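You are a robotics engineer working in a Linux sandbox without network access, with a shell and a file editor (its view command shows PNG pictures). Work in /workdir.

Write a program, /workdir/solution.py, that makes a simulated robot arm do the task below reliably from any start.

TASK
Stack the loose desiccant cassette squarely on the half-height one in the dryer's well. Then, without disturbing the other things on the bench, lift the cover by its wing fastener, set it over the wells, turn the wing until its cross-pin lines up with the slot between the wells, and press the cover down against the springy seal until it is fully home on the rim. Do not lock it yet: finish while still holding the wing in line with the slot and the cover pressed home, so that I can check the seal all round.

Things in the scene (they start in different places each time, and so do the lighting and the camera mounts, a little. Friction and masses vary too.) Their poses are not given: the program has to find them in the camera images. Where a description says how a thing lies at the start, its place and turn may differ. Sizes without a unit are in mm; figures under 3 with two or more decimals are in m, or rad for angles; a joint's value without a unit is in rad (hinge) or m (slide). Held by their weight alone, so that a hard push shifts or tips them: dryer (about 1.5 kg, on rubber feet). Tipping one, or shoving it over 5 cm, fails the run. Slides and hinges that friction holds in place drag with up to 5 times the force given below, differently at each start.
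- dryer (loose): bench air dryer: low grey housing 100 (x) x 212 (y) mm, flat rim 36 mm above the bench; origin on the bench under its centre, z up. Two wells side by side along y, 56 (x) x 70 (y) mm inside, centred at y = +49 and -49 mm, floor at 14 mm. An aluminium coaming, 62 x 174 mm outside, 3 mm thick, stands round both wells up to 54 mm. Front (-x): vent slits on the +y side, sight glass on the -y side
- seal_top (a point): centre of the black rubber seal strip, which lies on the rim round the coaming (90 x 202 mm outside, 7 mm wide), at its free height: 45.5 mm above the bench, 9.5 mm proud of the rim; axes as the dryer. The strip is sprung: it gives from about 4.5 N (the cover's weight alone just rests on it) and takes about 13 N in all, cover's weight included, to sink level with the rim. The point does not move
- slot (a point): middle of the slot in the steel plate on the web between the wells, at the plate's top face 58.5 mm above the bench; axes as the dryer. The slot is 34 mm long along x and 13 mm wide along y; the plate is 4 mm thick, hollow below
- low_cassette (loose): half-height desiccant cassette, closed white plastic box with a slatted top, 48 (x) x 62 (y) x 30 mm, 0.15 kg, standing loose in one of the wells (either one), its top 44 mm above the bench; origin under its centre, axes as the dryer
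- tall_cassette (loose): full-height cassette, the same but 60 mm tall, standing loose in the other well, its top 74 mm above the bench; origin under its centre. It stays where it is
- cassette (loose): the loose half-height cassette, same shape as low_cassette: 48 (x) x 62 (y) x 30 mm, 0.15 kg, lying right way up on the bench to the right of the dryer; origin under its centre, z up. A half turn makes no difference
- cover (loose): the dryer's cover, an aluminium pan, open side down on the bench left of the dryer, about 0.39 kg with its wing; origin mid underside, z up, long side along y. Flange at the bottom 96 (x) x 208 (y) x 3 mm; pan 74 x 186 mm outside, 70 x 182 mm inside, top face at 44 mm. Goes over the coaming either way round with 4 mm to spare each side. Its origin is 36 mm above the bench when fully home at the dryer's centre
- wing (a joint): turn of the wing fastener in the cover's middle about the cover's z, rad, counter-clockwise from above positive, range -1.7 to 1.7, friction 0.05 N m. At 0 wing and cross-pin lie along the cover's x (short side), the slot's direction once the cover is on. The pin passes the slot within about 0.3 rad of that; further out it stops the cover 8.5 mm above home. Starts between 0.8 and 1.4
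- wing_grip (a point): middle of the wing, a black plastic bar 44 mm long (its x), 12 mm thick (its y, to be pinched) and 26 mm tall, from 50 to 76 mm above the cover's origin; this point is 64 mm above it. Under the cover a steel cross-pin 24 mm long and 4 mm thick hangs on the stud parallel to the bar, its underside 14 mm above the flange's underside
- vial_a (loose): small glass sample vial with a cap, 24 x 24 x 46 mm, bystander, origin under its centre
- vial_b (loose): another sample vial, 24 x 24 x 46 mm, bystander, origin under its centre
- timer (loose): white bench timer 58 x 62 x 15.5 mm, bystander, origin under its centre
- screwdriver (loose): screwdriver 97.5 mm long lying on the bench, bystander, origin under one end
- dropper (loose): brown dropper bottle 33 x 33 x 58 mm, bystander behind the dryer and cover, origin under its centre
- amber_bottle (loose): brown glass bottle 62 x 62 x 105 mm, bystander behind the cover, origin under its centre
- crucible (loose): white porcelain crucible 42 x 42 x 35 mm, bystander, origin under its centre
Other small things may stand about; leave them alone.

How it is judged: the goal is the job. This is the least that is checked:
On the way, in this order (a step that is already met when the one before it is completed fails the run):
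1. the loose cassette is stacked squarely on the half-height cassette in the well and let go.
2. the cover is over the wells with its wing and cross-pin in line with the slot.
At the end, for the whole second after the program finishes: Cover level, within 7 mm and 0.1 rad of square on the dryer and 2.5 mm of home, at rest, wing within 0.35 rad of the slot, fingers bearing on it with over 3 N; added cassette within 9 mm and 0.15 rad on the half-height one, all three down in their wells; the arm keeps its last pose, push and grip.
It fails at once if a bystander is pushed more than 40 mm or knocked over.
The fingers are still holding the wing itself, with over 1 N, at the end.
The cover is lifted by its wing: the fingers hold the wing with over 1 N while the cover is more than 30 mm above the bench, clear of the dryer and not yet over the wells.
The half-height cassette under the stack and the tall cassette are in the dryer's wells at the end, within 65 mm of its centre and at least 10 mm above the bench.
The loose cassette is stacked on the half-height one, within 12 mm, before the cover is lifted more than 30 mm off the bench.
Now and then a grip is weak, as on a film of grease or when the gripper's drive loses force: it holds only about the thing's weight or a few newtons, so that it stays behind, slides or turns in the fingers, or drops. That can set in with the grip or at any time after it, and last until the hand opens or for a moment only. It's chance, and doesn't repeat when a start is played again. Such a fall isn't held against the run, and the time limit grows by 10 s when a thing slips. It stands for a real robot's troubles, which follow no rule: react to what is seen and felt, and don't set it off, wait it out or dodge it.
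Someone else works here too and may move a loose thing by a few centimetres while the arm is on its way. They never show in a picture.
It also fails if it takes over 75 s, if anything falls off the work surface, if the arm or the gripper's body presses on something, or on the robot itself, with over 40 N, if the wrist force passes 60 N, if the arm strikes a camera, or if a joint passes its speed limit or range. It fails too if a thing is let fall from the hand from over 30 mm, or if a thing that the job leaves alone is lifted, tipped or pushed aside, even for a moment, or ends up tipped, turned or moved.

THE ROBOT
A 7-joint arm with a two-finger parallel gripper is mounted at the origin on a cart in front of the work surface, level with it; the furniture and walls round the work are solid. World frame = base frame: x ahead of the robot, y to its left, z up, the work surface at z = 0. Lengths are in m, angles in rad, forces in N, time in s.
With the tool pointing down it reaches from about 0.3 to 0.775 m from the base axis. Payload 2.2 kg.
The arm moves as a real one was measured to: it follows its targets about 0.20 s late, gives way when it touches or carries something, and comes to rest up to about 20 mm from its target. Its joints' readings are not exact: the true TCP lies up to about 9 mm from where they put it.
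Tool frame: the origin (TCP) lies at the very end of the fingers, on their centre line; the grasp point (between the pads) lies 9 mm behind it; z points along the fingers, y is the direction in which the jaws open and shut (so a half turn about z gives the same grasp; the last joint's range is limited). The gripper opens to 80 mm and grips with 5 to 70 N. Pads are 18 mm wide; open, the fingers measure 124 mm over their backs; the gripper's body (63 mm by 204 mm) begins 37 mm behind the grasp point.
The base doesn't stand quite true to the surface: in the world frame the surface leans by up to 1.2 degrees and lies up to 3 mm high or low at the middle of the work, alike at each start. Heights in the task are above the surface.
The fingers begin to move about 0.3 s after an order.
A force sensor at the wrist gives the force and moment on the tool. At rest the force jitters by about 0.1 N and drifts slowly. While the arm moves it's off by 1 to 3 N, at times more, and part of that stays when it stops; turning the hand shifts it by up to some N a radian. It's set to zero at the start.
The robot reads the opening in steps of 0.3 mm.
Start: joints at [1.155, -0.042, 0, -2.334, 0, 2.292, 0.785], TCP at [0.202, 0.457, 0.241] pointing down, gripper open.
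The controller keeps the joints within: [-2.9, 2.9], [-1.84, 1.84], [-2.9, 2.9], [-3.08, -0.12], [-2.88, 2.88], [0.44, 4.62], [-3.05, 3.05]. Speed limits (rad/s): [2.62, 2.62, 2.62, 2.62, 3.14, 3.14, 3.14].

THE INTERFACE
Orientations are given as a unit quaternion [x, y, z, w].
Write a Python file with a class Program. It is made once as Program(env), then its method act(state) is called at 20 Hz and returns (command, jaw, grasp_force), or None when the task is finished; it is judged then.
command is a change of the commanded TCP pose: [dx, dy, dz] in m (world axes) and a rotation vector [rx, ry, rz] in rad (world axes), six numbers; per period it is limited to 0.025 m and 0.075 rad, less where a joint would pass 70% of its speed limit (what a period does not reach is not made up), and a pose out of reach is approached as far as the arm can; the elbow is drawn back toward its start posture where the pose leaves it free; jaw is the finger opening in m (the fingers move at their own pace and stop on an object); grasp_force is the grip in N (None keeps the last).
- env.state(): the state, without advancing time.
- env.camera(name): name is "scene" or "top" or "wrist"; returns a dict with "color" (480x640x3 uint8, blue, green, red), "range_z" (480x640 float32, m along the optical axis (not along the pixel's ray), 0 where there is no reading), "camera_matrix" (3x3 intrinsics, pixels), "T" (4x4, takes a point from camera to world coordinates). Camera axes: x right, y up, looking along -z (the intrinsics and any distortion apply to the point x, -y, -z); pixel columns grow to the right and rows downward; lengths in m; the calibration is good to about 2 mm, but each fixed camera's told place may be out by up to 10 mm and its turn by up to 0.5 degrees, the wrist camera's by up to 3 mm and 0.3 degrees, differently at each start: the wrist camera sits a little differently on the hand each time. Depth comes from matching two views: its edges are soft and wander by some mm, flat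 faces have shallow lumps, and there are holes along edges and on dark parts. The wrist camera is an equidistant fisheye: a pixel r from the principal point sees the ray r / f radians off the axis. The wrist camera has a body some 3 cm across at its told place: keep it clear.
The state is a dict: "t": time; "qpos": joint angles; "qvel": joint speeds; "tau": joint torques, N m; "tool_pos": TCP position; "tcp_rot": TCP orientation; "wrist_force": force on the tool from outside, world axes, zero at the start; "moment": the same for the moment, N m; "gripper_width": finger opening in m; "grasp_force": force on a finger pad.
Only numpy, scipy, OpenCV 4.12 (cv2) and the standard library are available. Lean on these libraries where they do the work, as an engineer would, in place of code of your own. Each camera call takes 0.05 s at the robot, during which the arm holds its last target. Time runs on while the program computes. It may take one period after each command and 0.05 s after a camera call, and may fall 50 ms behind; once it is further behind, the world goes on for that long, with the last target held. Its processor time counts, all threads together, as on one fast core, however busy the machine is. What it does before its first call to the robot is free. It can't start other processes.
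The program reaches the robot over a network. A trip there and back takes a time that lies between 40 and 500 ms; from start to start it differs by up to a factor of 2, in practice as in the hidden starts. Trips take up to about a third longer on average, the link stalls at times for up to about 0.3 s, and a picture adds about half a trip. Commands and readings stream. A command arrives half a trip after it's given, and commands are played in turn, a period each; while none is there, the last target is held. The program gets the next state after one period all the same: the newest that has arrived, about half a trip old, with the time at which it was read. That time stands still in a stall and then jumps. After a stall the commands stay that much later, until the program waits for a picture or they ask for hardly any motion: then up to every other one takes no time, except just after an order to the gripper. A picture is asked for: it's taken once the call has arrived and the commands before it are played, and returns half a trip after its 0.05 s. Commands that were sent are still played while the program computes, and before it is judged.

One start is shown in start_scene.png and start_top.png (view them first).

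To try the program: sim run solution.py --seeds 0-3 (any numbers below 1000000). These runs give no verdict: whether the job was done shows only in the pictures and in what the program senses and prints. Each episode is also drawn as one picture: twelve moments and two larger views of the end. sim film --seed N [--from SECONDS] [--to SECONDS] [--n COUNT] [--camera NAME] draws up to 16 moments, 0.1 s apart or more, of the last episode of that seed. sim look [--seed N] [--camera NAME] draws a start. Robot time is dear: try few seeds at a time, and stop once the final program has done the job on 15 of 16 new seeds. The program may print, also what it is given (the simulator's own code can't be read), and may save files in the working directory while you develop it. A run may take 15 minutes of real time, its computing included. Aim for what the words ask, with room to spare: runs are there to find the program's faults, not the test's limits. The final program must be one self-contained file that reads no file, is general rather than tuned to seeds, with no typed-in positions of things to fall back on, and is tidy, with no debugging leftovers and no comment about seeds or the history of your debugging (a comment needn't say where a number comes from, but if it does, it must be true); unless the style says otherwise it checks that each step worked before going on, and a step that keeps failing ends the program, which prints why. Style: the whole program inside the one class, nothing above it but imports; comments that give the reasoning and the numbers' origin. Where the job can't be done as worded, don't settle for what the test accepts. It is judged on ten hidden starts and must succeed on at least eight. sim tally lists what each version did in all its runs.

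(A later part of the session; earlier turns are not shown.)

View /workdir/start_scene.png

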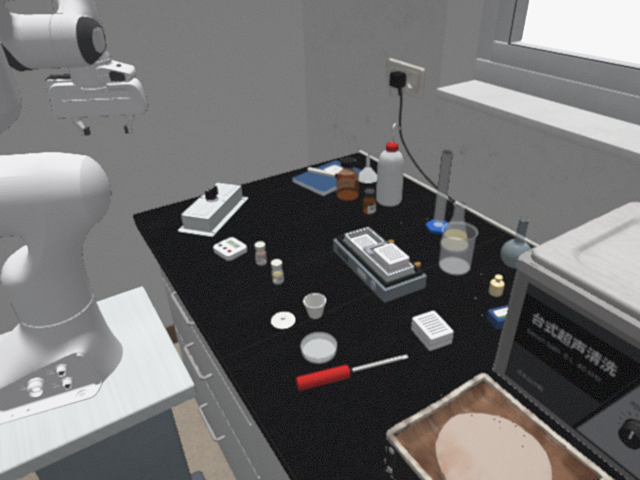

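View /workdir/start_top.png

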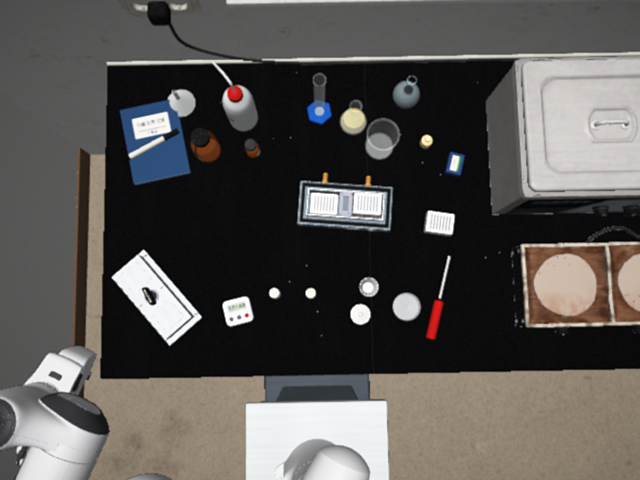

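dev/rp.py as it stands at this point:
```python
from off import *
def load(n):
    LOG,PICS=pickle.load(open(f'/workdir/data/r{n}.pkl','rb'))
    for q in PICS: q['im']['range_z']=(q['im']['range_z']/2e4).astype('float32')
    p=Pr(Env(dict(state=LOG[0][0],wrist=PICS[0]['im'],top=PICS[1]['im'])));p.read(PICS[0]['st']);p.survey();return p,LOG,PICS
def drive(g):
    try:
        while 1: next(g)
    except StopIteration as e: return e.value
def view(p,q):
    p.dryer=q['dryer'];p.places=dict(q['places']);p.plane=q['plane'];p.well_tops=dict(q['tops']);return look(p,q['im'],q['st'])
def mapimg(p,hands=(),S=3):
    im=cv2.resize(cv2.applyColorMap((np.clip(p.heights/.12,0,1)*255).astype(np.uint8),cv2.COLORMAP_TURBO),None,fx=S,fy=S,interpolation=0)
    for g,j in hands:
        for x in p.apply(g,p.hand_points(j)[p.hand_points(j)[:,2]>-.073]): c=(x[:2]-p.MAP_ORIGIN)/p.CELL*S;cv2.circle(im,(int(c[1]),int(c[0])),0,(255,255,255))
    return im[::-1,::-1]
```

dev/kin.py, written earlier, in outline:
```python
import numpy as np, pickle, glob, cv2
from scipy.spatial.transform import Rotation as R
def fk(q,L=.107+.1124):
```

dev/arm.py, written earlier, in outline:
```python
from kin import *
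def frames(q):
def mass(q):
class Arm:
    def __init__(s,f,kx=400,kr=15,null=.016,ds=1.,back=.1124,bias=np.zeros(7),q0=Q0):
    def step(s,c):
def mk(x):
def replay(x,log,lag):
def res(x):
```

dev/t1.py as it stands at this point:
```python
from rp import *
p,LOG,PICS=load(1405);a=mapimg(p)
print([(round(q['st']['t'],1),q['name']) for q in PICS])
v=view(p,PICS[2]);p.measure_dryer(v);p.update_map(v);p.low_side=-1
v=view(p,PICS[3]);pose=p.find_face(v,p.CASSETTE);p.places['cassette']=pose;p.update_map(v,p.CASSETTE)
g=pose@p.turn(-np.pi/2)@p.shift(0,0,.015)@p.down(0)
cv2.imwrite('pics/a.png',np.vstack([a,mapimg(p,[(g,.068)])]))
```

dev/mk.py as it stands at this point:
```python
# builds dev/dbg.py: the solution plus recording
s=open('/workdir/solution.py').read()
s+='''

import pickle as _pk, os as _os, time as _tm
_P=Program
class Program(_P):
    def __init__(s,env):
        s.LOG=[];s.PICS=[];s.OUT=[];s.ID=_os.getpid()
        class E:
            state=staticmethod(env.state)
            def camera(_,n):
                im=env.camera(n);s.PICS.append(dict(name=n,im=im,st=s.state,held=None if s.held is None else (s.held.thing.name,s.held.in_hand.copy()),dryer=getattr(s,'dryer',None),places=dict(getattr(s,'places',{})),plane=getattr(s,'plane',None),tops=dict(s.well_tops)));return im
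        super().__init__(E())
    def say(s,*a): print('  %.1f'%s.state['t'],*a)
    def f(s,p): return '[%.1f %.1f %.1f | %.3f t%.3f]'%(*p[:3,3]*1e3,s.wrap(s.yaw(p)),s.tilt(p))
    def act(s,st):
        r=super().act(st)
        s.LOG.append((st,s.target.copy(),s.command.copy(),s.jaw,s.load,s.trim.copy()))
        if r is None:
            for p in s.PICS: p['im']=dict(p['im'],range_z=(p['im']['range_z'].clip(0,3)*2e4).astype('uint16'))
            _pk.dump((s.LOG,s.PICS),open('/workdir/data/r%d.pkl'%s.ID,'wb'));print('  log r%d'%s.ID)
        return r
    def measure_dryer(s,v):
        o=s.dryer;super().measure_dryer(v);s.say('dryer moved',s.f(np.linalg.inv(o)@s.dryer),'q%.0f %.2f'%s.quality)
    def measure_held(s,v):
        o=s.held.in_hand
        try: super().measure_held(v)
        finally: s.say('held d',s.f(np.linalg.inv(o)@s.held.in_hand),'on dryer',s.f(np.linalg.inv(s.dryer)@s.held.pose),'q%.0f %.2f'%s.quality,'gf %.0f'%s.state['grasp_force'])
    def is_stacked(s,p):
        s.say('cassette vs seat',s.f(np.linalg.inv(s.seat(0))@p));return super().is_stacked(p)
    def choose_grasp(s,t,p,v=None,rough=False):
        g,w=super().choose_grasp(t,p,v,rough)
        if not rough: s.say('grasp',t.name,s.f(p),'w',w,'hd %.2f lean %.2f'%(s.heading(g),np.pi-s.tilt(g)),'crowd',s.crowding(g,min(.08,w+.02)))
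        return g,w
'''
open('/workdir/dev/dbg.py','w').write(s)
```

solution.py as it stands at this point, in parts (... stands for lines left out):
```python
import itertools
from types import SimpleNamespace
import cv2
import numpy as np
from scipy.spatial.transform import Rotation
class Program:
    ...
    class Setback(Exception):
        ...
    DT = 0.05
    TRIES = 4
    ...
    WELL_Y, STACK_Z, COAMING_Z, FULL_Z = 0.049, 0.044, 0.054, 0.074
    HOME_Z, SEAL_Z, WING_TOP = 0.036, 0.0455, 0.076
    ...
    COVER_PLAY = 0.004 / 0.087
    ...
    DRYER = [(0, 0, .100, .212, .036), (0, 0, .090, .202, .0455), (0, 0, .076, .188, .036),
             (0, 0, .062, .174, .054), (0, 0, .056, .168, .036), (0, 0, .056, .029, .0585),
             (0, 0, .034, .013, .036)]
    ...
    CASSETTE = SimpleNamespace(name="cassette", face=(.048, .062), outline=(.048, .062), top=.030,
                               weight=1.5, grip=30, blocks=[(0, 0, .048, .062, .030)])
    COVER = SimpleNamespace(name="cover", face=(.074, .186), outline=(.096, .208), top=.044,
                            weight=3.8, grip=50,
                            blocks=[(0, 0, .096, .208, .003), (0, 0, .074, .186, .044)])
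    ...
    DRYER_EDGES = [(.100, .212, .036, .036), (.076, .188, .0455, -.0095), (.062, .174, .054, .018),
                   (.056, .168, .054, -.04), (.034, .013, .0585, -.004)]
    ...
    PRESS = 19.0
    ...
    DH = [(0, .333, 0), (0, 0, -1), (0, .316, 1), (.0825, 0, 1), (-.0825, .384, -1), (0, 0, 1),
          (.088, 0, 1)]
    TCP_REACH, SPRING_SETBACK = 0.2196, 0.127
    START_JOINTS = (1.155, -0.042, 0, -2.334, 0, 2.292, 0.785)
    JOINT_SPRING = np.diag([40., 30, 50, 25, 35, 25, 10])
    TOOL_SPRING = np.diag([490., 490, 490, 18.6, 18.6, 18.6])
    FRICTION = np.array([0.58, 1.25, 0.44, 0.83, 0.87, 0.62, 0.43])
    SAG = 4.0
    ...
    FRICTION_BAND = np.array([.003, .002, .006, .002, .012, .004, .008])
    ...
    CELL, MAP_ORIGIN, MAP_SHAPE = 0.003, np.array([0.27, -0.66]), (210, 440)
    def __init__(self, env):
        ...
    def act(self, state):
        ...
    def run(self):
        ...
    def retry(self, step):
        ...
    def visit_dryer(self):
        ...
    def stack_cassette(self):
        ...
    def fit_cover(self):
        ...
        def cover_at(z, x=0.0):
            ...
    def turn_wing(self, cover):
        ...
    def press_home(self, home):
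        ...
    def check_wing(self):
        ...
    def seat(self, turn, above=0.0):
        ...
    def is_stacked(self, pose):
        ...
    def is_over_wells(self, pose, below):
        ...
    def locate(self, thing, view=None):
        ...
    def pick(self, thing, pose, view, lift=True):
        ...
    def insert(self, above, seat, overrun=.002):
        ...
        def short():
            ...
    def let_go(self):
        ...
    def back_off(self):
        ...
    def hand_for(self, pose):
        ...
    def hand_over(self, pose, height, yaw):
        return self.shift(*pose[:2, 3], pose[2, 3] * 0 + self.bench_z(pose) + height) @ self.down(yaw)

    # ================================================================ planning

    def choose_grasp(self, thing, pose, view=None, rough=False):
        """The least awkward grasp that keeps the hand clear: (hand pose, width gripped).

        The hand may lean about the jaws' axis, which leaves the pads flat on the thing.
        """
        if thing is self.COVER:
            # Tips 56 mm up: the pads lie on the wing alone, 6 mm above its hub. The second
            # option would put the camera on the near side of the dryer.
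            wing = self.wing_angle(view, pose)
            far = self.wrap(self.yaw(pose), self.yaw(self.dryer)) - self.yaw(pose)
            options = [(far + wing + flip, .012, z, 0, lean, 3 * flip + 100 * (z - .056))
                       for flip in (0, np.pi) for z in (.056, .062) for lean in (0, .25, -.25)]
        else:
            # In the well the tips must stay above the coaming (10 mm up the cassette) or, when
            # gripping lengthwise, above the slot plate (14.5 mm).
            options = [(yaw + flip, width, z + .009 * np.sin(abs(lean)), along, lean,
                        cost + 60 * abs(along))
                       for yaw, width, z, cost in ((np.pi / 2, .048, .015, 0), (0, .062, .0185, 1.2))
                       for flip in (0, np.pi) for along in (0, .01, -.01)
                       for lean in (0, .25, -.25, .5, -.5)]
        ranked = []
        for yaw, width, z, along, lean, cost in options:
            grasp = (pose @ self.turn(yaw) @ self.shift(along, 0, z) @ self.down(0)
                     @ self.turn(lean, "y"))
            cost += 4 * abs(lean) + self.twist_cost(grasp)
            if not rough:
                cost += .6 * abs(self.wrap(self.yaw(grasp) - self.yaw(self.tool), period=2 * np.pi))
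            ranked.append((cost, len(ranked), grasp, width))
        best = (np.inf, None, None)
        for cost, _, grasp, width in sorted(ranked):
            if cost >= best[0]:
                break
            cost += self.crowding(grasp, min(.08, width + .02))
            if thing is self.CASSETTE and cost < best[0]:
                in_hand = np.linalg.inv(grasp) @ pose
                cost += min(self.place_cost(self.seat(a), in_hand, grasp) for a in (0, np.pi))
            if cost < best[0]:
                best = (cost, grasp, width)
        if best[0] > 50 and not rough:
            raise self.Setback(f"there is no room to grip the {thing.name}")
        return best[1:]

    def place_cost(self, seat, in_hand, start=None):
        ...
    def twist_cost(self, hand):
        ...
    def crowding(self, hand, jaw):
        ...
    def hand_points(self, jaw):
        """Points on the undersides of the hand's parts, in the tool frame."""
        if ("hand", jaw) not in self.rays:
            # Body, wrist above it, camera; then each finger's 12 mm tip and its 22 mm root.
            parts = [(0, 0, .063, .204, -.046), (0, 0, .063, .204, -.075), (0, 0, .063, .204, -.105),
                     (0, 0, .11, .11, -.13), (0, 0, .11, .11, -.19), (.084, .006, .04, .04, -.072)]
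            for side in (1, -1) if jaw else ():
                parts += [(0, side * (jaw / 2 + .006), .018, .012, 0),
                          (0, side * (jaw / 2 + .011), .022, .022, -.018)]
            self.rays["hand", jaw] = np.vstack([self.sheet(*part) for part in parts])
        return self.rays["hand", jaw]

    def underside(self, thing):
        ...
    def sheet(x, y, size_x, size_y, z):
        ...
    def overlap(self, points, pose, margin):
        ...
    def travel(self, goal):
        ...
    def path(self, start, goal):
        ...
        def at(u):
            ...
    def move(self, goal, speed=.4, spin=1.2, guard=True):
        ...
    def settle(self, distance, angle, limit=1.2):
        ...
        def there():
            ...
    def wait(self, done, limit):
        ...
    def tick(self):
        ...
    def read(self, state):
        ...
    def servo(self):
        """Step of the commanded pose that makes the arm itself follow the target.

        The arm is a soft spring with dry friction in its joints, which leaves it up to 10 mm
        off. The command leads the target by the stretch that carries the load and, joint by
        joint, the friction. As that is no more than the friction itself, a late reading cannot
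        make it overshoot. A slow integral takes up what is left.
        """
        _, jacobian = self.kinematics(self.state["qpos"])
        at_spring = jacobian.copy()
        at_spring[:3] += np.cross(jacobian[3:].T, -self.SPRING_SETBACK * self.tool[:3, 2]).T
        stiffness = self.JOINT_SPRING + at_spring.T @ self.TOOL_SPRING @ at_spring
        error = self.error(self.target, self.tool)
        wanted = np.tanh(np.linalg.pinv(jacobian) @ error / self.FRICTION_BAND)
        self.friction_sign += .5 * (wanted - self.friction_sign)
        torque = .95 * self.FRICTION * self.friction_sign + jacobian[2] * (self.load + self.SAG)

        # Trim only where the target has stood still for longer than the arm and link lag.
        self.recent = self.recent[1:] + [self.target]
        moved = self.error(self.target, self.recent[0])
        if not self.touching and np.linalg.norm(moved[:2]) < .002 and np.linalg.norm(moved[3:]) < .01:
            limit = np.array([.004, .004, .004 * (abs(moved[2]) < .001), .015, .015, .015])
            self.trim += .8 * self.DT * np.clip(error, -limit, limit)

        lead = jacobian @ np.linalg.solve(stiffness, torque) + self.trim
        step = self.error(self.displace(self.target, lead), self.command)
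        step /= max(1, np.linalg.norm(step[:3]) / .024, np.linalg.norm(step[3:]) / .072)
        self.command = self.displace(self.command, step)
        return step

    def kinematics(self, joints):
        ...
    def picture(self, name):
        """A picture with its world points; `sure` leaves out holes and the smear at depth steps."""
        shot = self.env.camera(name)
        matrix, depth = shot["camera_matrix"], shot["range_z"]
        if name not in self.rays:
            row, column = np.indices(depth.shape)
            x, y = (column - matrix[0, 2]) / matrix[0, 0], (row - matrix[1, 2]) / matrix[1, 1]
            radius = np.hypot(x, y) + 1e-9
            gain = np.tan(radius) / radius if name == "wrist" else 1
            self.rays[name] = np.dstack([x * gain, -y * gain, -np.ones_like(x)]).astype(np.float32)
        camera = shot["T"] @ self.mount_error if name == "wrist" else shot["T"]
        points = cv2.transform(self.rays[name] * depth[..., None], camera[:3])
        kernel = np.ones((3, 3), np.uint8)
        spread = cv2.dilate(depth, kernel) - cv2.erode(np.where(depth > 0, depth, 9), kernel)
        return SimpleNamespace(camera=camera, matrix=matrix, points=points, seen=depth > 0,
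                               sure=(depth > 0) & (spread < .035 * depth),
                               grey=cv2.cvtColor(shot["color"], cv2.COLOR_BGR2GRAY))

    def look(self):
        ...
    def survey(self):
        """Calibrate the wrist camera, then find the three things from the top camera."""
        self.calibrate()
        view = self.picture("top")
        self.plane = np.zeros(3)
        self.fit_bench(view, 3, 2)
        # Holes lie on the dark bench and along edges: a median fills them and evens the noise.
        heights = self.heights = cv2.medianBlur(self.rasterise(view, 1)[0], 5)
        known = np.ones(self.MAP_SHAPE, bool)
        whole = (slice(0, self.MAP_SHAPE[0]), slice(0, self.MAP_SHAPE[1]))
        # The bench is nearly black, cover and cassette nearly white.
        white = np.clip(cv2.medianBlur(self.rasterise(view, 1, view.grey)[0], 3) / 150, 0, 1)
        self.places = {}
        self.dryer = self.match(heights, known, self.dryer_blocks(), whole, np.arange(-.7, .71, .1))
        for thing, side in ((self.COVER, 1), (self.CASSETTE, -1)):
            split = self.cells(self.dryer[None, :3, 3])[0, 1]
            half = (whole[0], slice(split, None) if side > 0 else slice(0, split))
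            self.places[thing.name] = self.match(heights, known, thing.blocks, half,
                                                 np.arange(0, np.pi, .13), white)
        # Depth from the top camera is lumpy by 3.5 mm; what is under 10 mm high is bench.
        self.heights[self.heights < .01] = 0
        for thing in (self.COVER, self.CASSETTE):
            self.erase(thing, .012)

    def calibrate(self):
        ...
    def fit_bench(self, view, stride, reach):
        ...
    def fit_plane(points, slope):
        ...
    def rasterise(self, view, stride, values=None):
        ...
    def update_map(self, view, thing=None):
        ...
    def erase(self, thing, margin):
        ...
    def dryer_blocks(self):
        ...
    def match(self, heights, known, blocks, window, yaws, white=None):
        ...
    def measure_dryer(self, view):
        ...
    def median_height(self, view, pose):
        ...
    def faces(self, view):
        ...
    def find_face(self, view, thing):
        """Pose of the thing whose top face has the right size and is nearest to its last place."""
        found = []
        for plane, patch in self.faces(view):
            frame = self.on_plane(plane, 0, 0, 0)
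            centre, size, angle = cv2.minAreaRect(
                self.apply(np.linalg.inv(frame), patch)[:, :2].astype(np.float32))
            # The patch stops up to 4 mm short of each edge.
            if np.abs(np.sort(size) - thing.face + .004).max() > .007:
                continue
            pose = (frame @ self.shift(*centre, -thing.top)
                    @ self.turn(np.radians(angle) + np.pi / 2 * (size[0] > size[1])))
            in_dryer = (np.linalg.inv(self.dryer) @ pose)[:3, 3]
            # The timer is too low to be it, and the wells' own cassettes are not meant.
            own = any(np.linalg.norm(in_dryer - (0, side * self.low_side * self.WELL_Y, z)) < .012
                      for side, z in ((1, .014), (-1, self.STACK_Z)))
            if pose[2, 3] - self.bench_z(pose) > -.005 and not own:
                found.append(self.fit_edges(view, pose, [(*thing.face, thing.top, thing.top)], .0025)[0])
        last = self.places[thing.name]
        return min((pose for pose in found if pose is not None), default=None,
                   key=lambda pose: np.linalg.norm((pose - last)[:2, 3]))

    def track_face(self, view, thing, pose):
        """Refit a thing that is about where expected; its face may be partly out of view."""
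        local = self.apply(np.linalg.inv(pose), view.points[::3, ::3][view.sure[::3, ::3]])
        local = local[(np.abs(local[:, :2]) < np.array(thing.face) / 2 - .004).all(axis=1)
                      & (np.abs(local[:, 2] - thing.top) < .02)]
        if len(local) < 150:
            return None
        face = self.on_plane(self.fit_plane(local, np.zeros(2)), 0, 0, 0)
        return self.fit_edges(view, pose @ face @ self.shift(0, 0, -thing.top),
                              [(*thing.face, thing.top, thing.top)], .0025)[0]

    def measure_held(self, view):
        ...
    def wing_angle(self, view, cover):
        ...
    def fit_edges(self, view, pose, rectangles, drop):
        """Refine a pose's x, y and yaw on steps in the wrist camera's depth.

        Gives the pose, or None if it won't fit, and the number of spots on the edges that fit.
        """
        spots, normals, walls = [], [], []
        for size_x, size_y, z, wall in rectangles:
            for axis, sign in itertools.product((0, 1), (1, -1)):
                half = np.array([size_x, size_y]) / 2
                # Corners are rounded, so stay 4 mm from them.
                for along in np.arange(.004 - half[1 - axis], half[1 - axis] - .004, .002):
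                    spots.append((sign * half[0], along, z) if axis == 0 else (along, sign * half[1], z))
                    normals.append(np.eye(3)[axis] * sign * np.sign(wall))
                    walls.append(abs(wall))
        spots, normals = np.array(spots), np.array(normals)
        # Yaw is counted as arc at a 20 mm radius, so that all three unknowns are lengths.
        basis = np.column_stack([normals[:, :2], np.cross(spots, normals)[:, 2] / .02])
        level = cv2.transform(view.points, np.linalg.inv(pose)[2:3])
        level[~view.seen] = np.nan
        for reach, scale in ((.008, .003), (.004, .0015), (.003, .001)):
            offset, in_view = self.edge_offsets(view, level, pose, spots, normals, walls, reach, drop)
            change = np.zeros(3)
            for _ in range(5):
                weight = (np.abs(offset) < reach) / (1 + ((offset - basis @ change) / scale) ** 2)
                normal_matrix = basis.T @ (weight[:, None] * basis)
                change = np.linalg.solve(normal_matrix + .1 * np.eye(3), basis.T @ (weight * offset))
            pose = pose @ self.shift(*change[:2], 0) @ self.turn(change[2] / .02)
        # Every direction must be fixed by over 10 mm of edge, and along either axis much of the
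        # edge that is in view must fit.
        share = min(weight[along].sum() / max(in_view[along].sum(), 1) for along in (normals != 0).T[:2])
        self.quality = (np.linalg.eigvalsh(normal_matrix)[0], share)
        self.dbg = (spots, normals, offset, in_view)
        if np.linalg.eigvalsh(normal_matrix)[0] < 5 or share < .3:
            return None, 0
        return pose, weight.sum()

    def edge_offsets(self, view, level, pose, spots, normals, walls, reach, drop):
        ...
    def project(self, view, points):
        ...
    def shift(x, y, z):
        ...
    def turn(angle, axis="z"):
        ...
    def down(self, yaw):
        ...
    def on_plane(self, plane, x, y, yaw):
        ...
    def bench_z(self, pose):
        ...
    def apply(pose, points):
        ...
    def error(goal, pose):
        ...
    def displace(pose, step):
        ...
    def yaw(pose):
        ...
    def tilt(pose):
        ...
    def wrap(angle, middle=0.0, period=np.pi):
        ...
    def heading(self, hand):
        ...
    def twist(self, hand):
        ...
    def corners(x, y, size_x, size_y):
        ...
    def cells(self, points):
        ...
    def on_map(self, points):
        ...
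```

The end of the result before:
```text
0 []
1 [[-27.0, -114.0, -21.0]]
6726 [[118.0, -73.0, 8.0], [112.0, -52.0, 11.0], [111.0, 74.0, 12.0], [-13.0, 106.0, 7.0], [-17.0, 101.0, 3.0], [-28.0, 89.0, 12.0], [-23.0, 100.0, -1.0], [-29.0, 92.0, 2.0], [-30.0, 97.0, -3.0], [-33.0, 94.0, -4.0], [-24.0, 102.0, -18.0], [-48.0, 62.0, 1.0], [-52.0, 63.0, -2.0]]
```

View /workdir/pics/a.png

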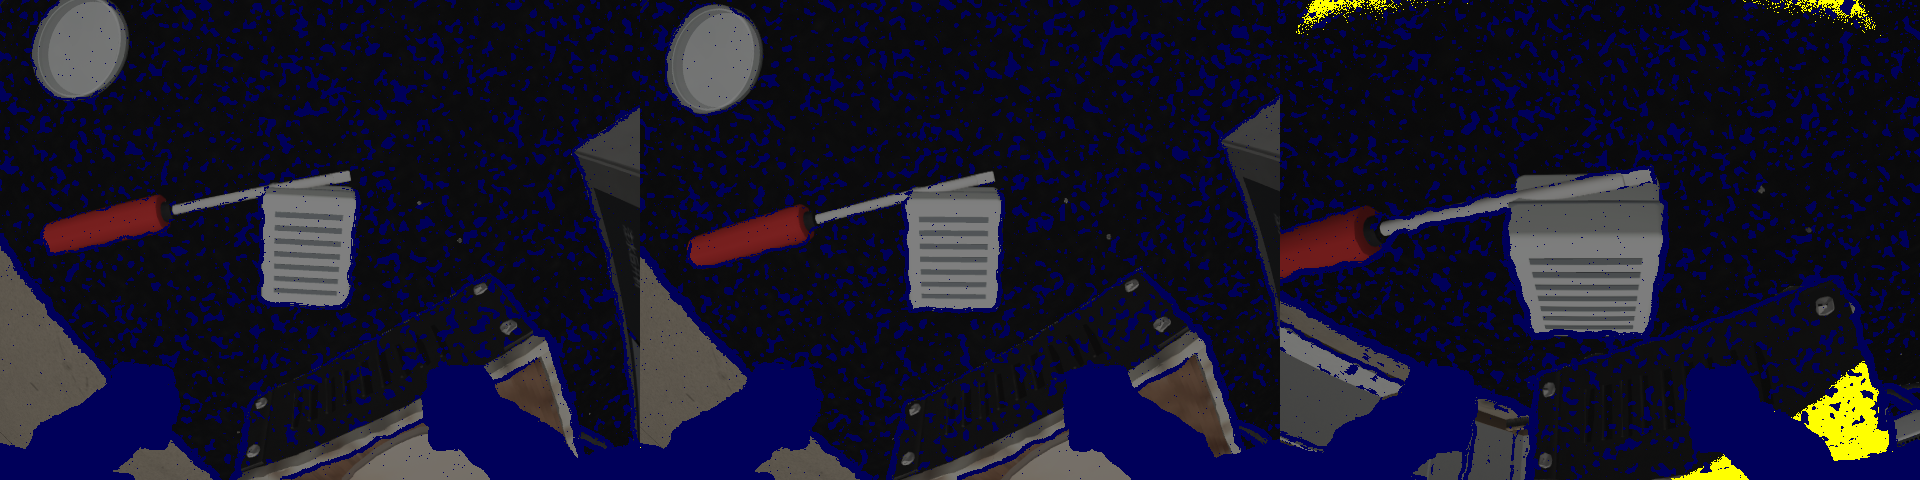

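```bash
cd /workdir; cat > dev/ed.py <<'E'
class Ed:
    def __init__(s,f='/workdir/solution.py'): s.f=f;s.s=open(f).read()
    def rep(s,a,b):
        assert a in s.s,a
        s.s=s.s.replace(a,b)
    def between(s,a,b,new):
        i=s.s.index(a);j=s.s.index(b,i);s.s=s.s[:i]+new+s.s[j:]
    def save(s): open(s.f,'w').write(s.s)
E
cat > dev/e1.py <<'E'
from ed import Ed
e=Ed()
e.rep("""        return SimpleNamespace(camera=camera, matrix=matrix, points=points, seen=depth > 0,
                               sure=(depth > 0) & (spread < .035 * depth),
""","""        sure = cv2.morphologyEx(((depth > 0) & (spread < .035 * depth)).astype(np.uint8),
                                cv2.MORPH_OPEN, kernel) > 0
        return SimpleNamespace(camera=camera, matrix=matrix, points=points, seen=depth > 0, sure=sure,
""")
e.rep("""        self.fit_bench(view, 3, 2)
""","""        self.fit_bench(view, 3, 2)
        # The hand and its camera, which reach 110 mm from the TCP, are no part of the bench.
        view.sure &= np.linalg.norm(view.points - self.tool[:3, 3], axis=2) > .2
""")
e.between("            # Body, wrist above it","            for side in (1, -1) if jaw","""            # Slices of the body (40 mm thick low down, as the wrist camera sees it), the wrist
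            # and the camera; then each finger's 12 mm tip and its 22 mm root.
            parts = [(0, 0, .046, .204, -.046), (0, 0, .056, .204, -.075), (0, 0, .063, .204, -.105),
                     (0, 0, .11, .11, -.13), (0, 0, .11, .11, -.19),
                     (.084, .006, .044, .044, -.07), (.084, .006, .044, .044, -.115)]
""")
e.rep("for lean in (0, .25, -.25, .5, -.5)]","for lean in (0, .25, -.25, -.5)]")
e.save()
E
python3 dev/e1.py; cat > dev/t1.py <<'E'
from rp import *
p,LOG,PICS=load(1405)
v=view(p,PICS[2]);p.measure_dryer(v);p.update_map(v);p.low_side=-1
v=view(p,PICS[3]);pose=p.find_face(v,p.CASSETTE);p.places['cassette']=pose;p.update_map(v,p.CASSETTE)
t=time.process_time();g,w=p.choose_grasp(p.CASSETTE,pose,v);print(time.process_time()-t,w,p.heading(g),np.pi-p.tilt(g),p.crowding(g,w+.02),xyz(np.linalg.inv(pose)@g))
print('cam z for lean +.5',(p.down(0)@p.turn(.5,'y')@p.mount)[2,3])
v=view(p,PICS[6]);r=p.track_face(v,p.CASSETTE,pose);print(r is not None and xyz(np.linalg.inv(pose)@r),p.quality,edges(p))
t=np.array([l[0]['t'] for l in LOG]);E=[]
from kin import plot
for i,l in enumerate(LOG): p.read(l[0]);E.append(p.error(p.tool,l[1])*1e3)
E=np.array(E);TR=np.array([l[5] for l in LOG])*1e3
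plot([(str(j),t,[np.clip(E[:,j],-8*(1+2*(j//3)),8*(1+2*(j//3))),TR[:,j]]) for j in range(6)]+[('tgt',t,list(np.array([l[1][:3,3] for l in LOG]).T*1e3))],'pics/a.png')
E
python3 dev/t1.py
```

View /workdir/pics/a.png

```text
0.04695787500000037 0.048 0.9613442750367233 0.5265974064122014 1 [   -0.     -0.     19.3 -1570.8]
cam z for lean +.5 0.12163065884025344
[-1.5  0.4  0.3  3.1] (np.float64(12.792137756170446), np.float64(0.3489022076890421)) 24.0x-:27/27:-0.6 24.0x+:27/27:-0.6 31.0y-:14/20:-0.8
```

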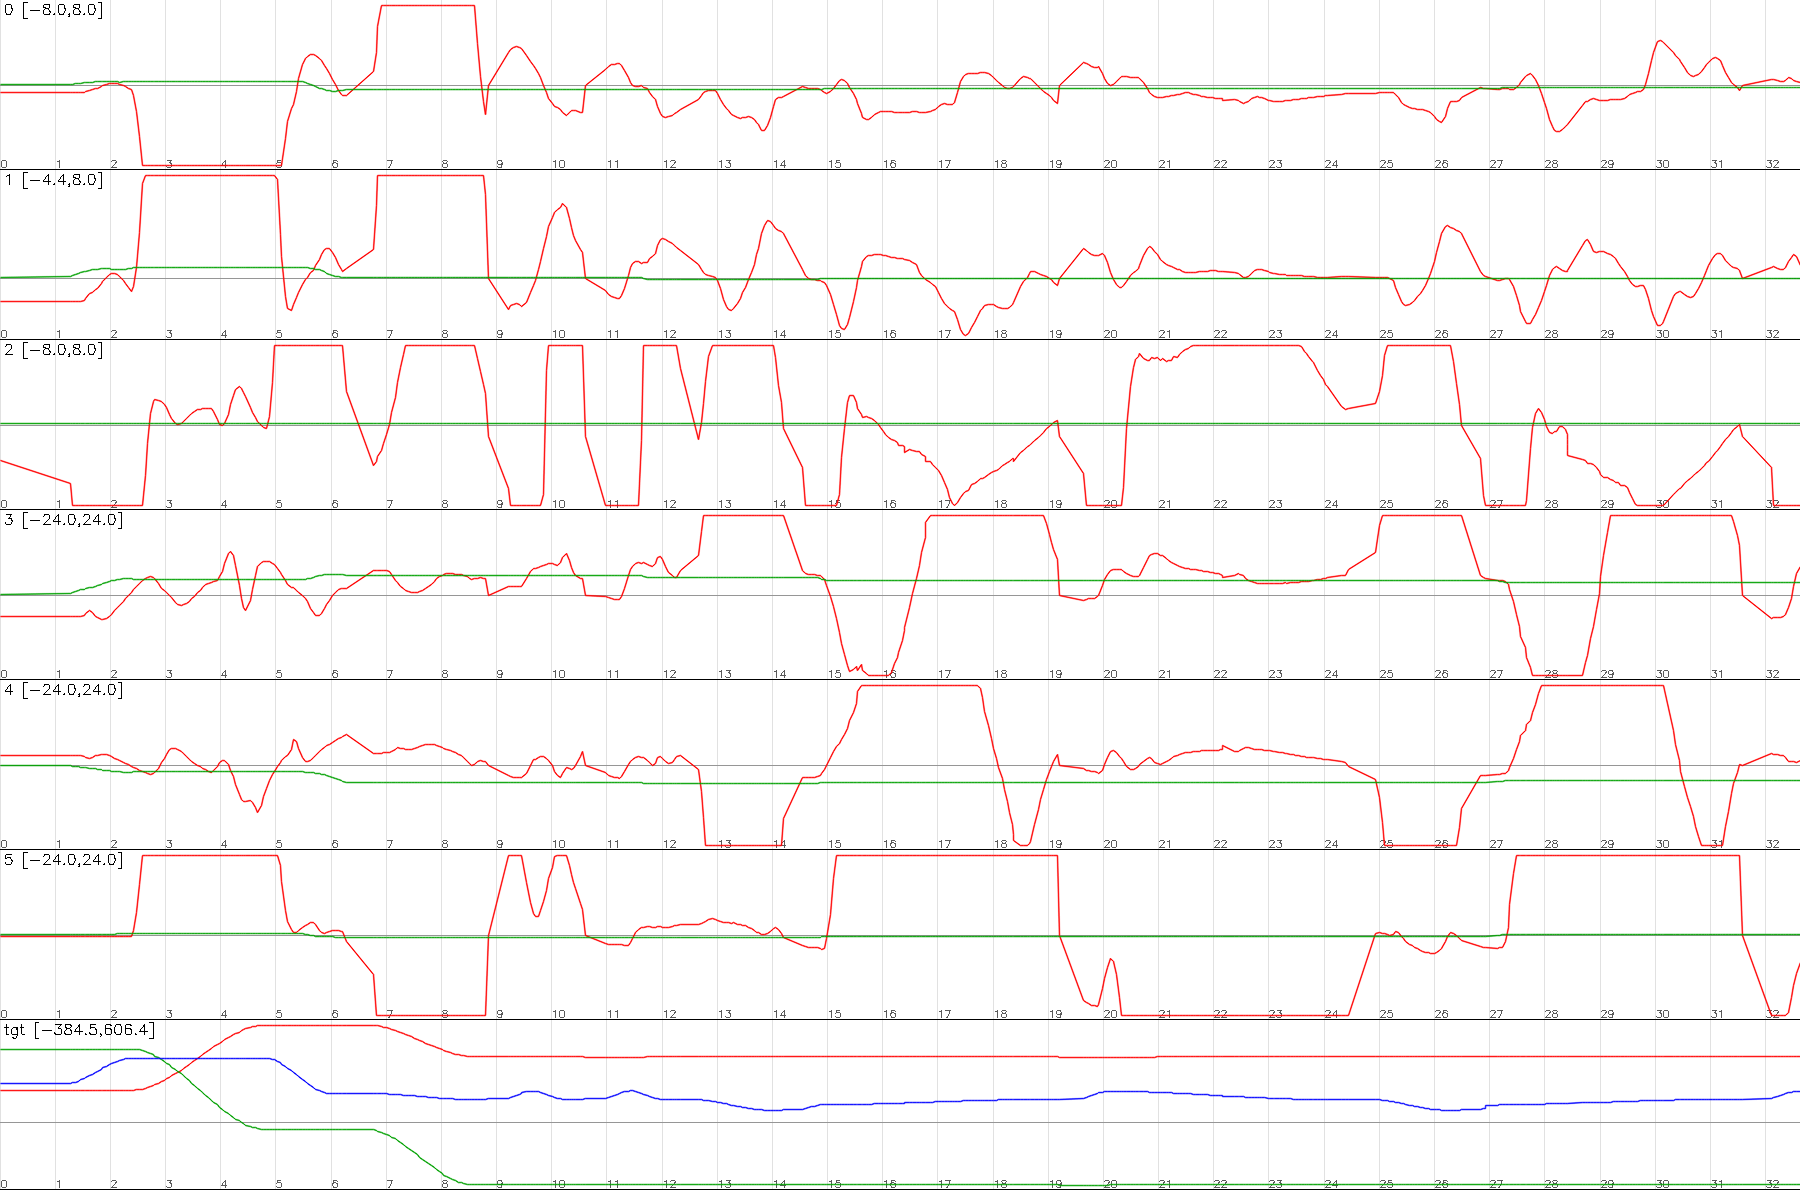

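```bash
cd /workdir; cat > dev/e1.py <<'E'
from ed import Ed
e=Ed()
e.rep("for lean in (0, .25, -.25, -.5)]","for lean in (0, .25, -.25, .5)]")
e.rep("""            if not rough:
                cost += .6 * abs(self.wrap(self.yaw(grasp) - self.yaw(self.tool), period=2 * np.pi))
""","""            cost += .6 * abs(self.heading(grasp) - self.heading(self.tool))
""")
e.rep("""        The hand may lean about the jaws' axis, which leaves the pads flat on the thing.
""","""        The hand may lean about the jaws' axis, which leaves the pads flat on the thing; it
        leans further only the way that raises the camera, which otherwise sees too flat.
""")
e.rep("""        share = min(weight[along].sum() / max(in_view[along].sum(), 1) for along in (normals != 0).T[:2])
""","""        fits = np.abs(offset - basis @ change) < .0015
        share = min(fits[along].sum() / max(in_view[along].sum(), 1) for along in (normals != 0).T[:2])
""")
e.rep("return pose, weight.sum()","return pose, fits.sum()")
e.rep("found.append(self.fit_edges(view, pose, [(*thing.face, thing.top, thing.top)], .0025)[0])","found.append(self.fit_face(view, thing, pose))")
e.between("        return self.fit_edges(view, pose @ face","    def measure_held",'''        return self.fit_face(view, thing, pose @ face @ self.shift(0, 0, -thing.top))

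    def fit_face(self, view, thing, pose):
        """The edges are rounded, so they are seen about 0.5 mm inside the nominal size."""
        rectangle = (*(np.array(thing.face) - .001), thing.top, thing.top)
        return self.fit_edges(view, pose, [rectangle], .0025)[0]

''')
e.rep("""        if not self.touching and np.linalg.norm(moved[:2]) < .002 and np.linalg.norm(moved[3:]) < .01:
""","""        if not self.touching and (np.abs(moved) < (.002, .002, .03, .01, .01, .01)).all():
""")
e.rep("# Trim only where the target has stood still for longer than the arm and link lag.","# Trim only while the target has stood still, or sunk slowly, for longer than all lags.")
e.rep("pose[2, 3] * 0 + ","")
e.save()
E
python3 dev/e1.py; python3 dev/mk.py; sim run dev/dbg.py --seeds 0,2
```

```text
seed 0: ran (47.88 s, 0.96 s of it while the program computed)
  peaks (forces smoothed over 0.04 s; joint_speed as a share of its limit): {'wrist_N': 20.88, 'joint_speed': 0.51}
  printed:
      4.0 dryer moved [-2.2 -0.8 5.1 | 0.077 t0.008] q89 0.96
      6.5 cassette vs seat [-133.5 -326.7 -43.6 | -0.382 t0.016]
      6.5 grasp cassette [409.8 -383.3 15.2 | -0.605 t0.029] w 0.048 hd -2.18 lean 0.53 crowd 3
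      15.4 held d [-0.0 1.4 1.8 | 0.005 t0.013] on dryer [-133.0 -375.0 23.4 | -0.368 t0.015] q19 0.97 gf 30
      18.2 held d [0.1 0.2 -0.0 | -0.001 t0.001] on dryer [-1.5 -48.8 67.7 | -0.004 t0.009] q19 0.90 gf 30
      18.2 dryer moved [-0.2 -0.1 0.6 | 0.001 t0.005] q11 1.00
      21.9 cassette vs seat [0.1 -0.6 0.7 | 0.010 t0.003]
      26.5 grasp cover [497.5 351.2 3.0 | 0.239 t0.022] w 0.012 hd 1.13 lean 0.02 crowd 0
      32.5 held d [0.1 0.6 0.0 | 0.009 t0.007] on dryer [-209.6 362.9 24.7 | 0.469 t0.012] q40 0.92 gf 50
      35.6 held d [0.1 0.3 -0.0 | 0.001 t0.001] on dryer [-57.4 -1.6 90.2 | 0.007 t0.007] q39 0.91 gf 50
      35.6 dryer moved [1.0 1.2 -0.5 | -0.002 t0.005] q37 0.98
      42.7 held d [-0.5 -0.3 0.1 | -0.009 t0.009] on dryer [-0.0 0.0 47.9 | -0.010 t0.006] q53 0.95 gf 50
      46.0 held d [-0.2 0.2 0.2 | -0.000 t0.005] on dryer [-0.4 0.1 37.4 | -0.008 t0.010] q54 0.93 gf 50
    Cover 1.3 mm above home, pressed with 20.2 N.
    Done at 46.4 s: cover held home, wing in line with the slot.
      log r1541
seed 2: ran (41.03 s, 0.98 s of it while the program computed)
  peaks (forces smoothed over 0.04 s; joint_speed as a share of its limit): {'wrist_N': 20.91, 'joint_speed': 0.45}; upsets: ['cassette was moved 19 mm at 5.6 s']
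  printed:
      3.8 dryer moved [-4.4 -4.3 2.2 | 0.013 t0.012] q92 0.95
      6.7 cassette vs seat [24.3 -173.3 -45.5 | 0.205 t0.004]
      6.7 grasp cassette [539.8 -290.6 14.3 | 0.017 t0.030] w 0.048 hd 1.59 lean 0.03 crowd 0
      11.9 held d [0.6 -0.3 -0.3 | -0.007 t0.003] on dryer [27.8 -222.4 18.5 | 0.198 t0.003] q17 0.90 gf 30
      14.2 held d [0.0 0.0 -0.0 | 0.009 t0.002] on dryer [-1.2 -46.7 69.0 | 0.008 t0.003] q16 0.82 gf 30
      14.2 dryer moved [0.1 0.6 -0.4 | -0.000 t0.004] q24 0.97
      17.9 cassette vs seat [0.1 0.4 0.4 | 0.005 t0.002]
      20.1 grasp cover [561.6 259.7 5.3 | -0.333 t0.025] w 0.012 hd 0.76 lean 0.02 crowd 0
      25.7 held d [-0.3 -0.0 -0.4 | -0.003 t0.001] on dryer [-56.1 323.4 22.5 | -0.149 t0.007] q30 0.87 gf 50
      28.6 held d [0.2 0.0 0.1 | -0.003 t0.002] on dryer [-57.2 -0.8 90.4 | -0.001 t0.009] q29 0.92 gf 50
      28.6 dryer moved [0.6 0.5 0.7 | -0.002 t0.001] q66 0.99
      35.7 held d [-0.1 0.4 0.2 | -0.002 t0.011] on dryer [-0.0 0.7 46.9 | 0.001 t0.008] q35 0.85 gf 50
      39.1 held d [0.2 -0.3 0.2 | -0.000 t0.003] on dryer [-1.2 1.3 35.9 | 0.001 t0.015] q36 0.73 gf 50
    Cover 0.7 mm above home, pressed with 21.0 N.
    Done at 39.6 s: cover held home, wing in line with the slot.
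      log r1542
seed 0 drawn, picture: /workdir/pics/film_12_0.png
seed 2 drawn, picture: /workdir/pics/film_12_2.png
2 run
```

View /workdir/pics/film_12_0.png

```bash
cd /workdir; cat > dev/pl.py <<'E'
from rp import *
from kin import plot
p,LOG,PICS=load(sys.argv[1]);a,b=(float(x) for x in sys.argv[2:4]) if len(sys.argv)>2 else (0,99)
LOG=[l for l in LOG if a<=l[0]['t']<=b]
t=np.array([l[0]['t'] for l in LOG]);E=[]
for i,l in enumerate(LOG): p.read(l[0]);E.append(p.error(p.tool,l[1])*1e3)
E=np.array(E);g=lambda k:np.array([l[0][k] for l in LOG])
plot([('xy err',t,list(np.clip(E[:,:2],-6,6).T)),('z err',t,[np.clip(E[:,2],-8,8)]),('rot err',t,list(np.clip(E[:,3:],-40,40).T)),('F',t,list(g('wrist_force').T)),('M',t,list(g('moment').T*10)),('z',t,[g('tool_pos')[:,2]*1e3]),('width,grip',t,[g('gripper_width')*1e3,g('grasp_force')])],'pics/a.png')
E
python3 dev/pl.py 1541
```

View /workdir/pics/a.png

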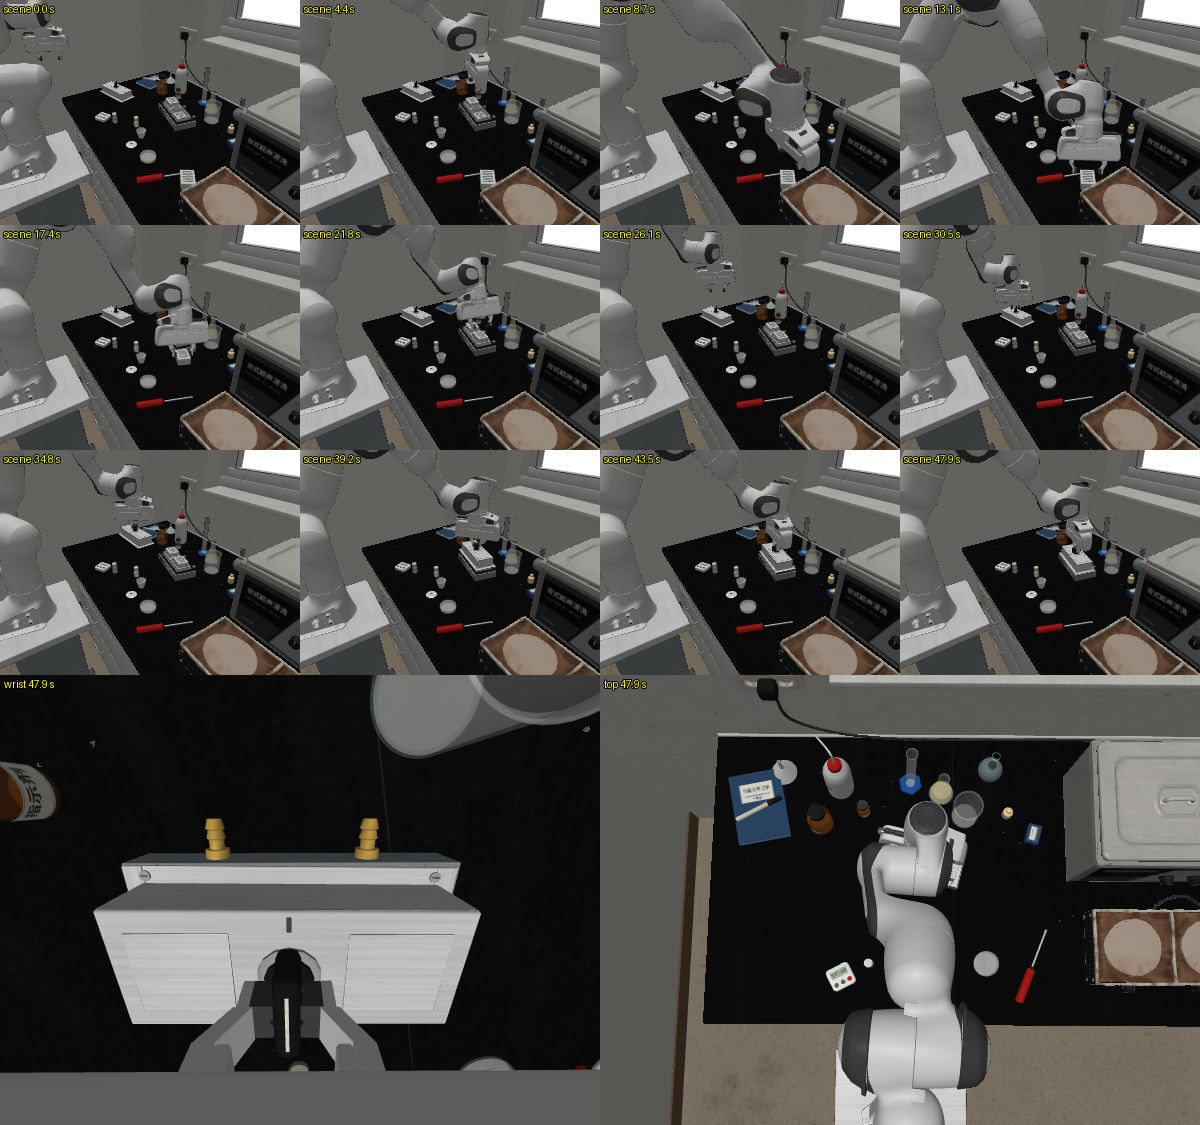

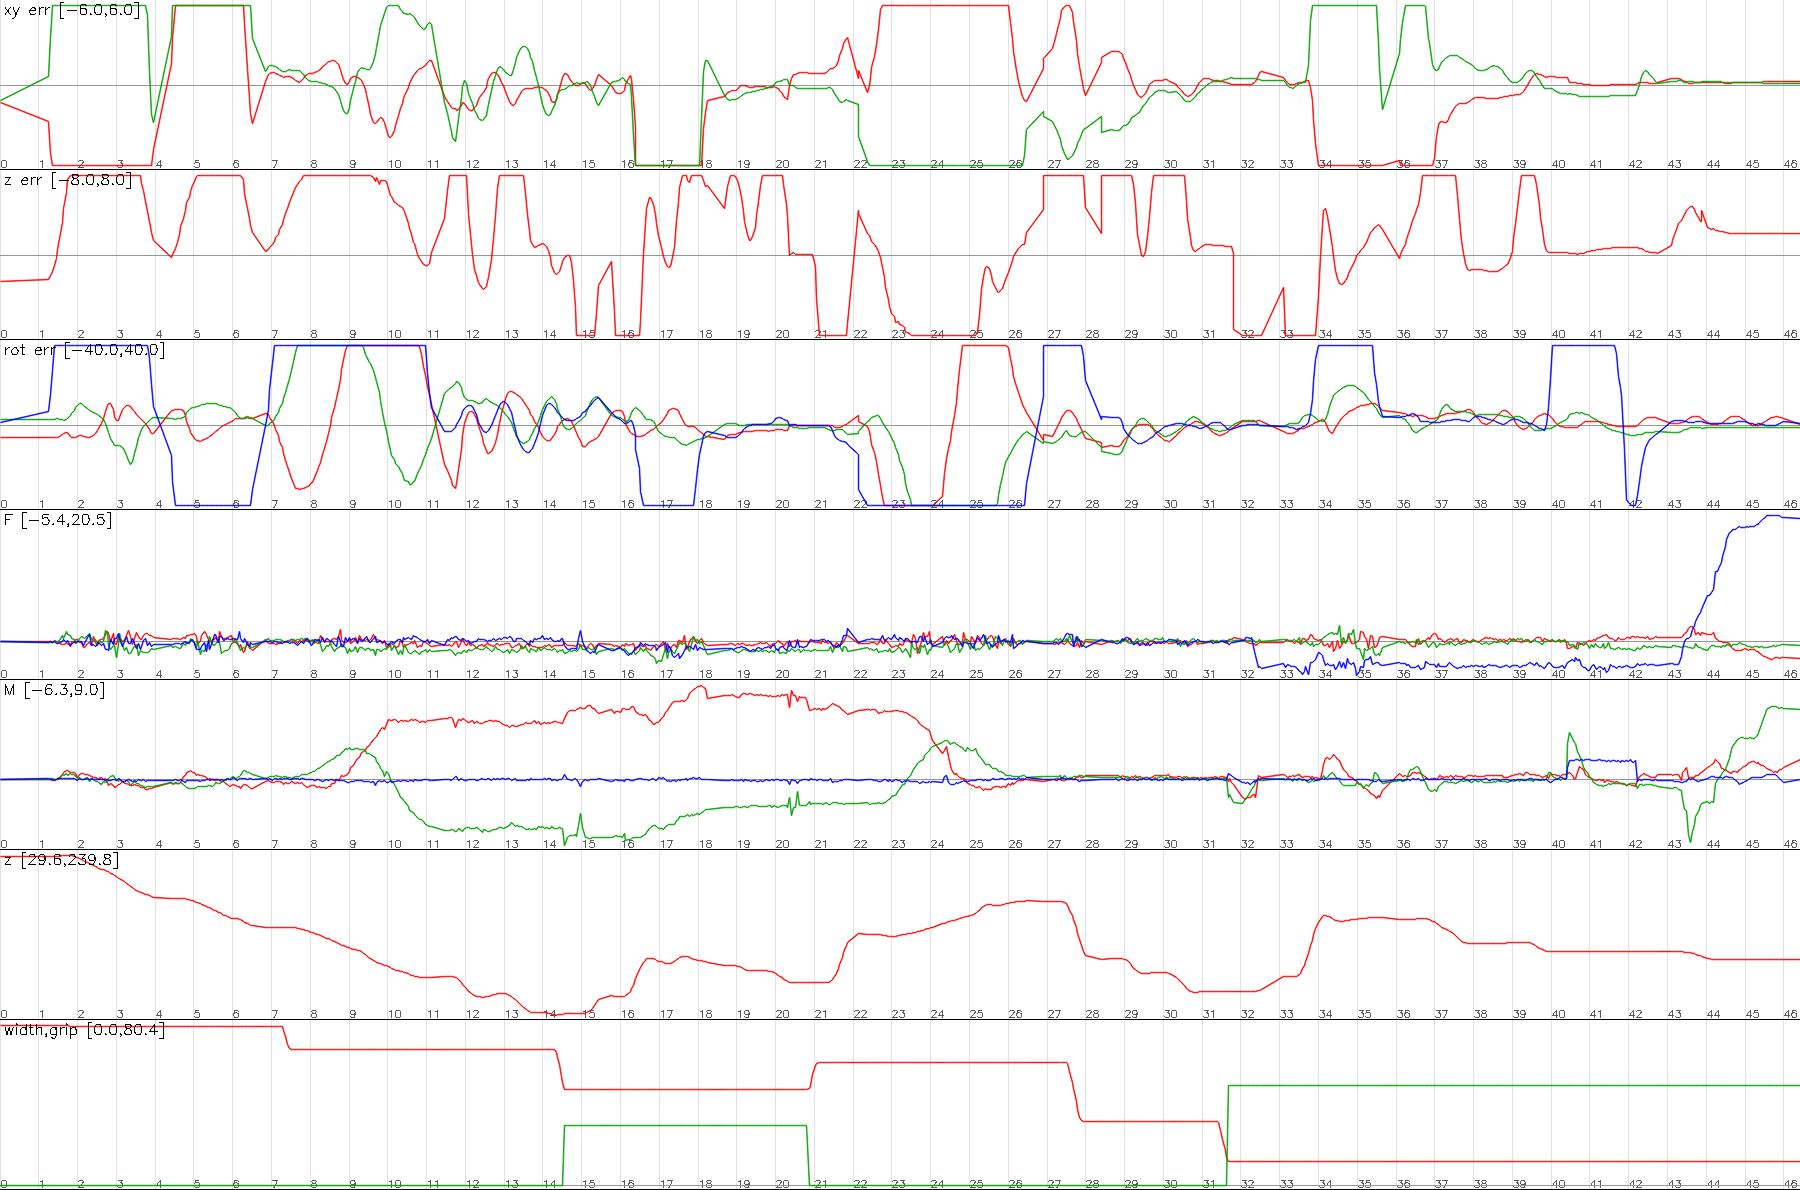

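```bash
cd /workdir; cat > dev/ctl2.py <<'E'
import sys;sys.path.insert(0,'/workdir')
from arm import *
from multiprocessing import Pool
from solution import Program
X=np.load('data/x.npy')
def trial(a):
    par,lag,seed=a
    rg=np.random.default_rng(seed);x=X.copy();x[:7]*=rg.uniform(.9,1.1,7);arm=mk(x)
    def st(): p,Rm,_=fk(arm.q,.2196);return dict(t=0,qpos=arm.q,qvel=arm.v+rg.normal(0,.002,7),tool_pos=p,tcp_rot=R.from_matrix(Rm).as_quat(),wrist_force=np.zeros(3))
    class E: state=staticmethod(st)
    p=Program(E);p.FRICTION_BAND=np.array(par[0])*1e-3;p.FRICTION=p.FRICTION*par[1]
    load=rg.choice([0,1.5,3.8]);p.load=load;arm.F[2]=-load*rg.uniform(.8,1.2);out={};T=[]
    g=p.shift(rg.uniform(.42,.62),rg.uniform(-.38,.3),.03)@p.down(rg.uniform(-1.5,2.5))@p.turn(rg.choice([0,0,0,.25,.5]),'y')
    def err(): return np.linalg.norm((fk(arm.q,.2196)[0]-p.target[:3,3])[:2])*1e3
    def job():
        yield from p.move(p.shift(*rg.normal(0,.004,2),.045)@g)
        yield from p.wait(lambda:False,.9)
        yield from p.move(p.shift(0,0,.025)@g,speed=.08);n=len(T)
        yield from p.settle(.0012,.012,2.);out['n']=(len(T)-n)*.05;n=len(T)
        yield from p.move(g,speed=.05)
        yield from p.wait(lambda:False,.8);out['d']=max(T[n:]);n=len(T)
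        yield from p.move(p.shift(0,0,.03)@g,speed=.07)
        yield from p.wait(lambda:False,.5);out['u']=max(T[n:])
    p.job=job();H=[st()]*lag
    while (r:=p.act(H[-lag])) is not None: arm.step(r[0]);H.append(st());T.append(err())
    return out['n'],out['d'],out['u']
if __name__=='__main__':
    np.set_printoptions(precision=1,suppress=True,linewidth=200)
    with Pool(4) as P:
        for par in [([3,2,6,2,12,4,8],1),([8,2,12,2,20,4,16],1),([8,4,12,4,20,8,16],1),([16,2,25,2,30,6,25],1),([16,4,25,4,30,10,25],1),([8,3,12,3,40,8,25],1),([30,3,30,3,20,8,16],1),([8,2,12,2,20,4,16],.85)]:
            o=[]
            for lag in (3,6,10):
                r=np.array(P.map(trial,[(par,lag,s) for s in range(20)]));o+=[r.mean(0),r.max(0)[1:],'|']
            print(par,*o)
E
time OMP_NUM_THREADS=1 python3 dev/ctl2.py
```

```text
([3, 2, 6, 2, 12, 4, 8], 1) [0.9 1.8 3.4] [3.4 5. ] | [1.2 1.8 3.3] [3.5 5. ] | [1.3 1.8 3.5] [4.7 5.4] |
([8, 2, 12, 2, 20, 4, 16], 1) [0.9 1.8 3.5] [3.  5.7] | [1.1 1.8 3.4] [3.4 4.9] | [1.3 1.7 3.5] [4.  5.4] |
([8, 4, 12, 4, 20, 8, 16], 1) [1.1 1.6 3.8] [3.  5.1] | [1.3 1.7 3.5] [3.4 4.5] | [1.4 1.8 3.5] [4. 5.] |
([16, 2, 25, 2, 30, 6, 25], 1) [0.9 1.8 3.6] [3.  5.8] | [1.1 1.8 3.5] [3.2 5.2] | [1.3 1.7 3.5] [3.6 5.6] |
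([16, 4, 25, 4, 30, 10, 25], 1) [1.1 1.7 3.9] [3.  5.3] | [1.2 1.7 3.6] [3.2 4.9] | [1.4 1.7 3.6] [3.6 5.3] |
([8, 3, 12, 3, 40, 8, 25], 1) [1.1 1.7 3.7] [3.  4.9] | [1.2 1.7 3.6] [3.2 4.9] | [1.3 1.7 3.6] [3.6 5.5] |
([30, 3, 30, 3, 20, 8, 16], 1) [1.1 1.6 3.7] [3.  5.8] | [1.2 1.7 3.5] [3.5 5.2] | [1.3 1.7 3.6] [4.1 5.6] |
([8, 2, 12, 2, 20, 4, 16], 0.85) [1.1 2.  4.5] [3.  5.2] | [1.2 1.9 4.6] [3.3 5.2] | [1.5 1.9 4.6] [3.8 5.3] |

real	0m39.400s
user	2m9.816s
sys	0m0.150s
```

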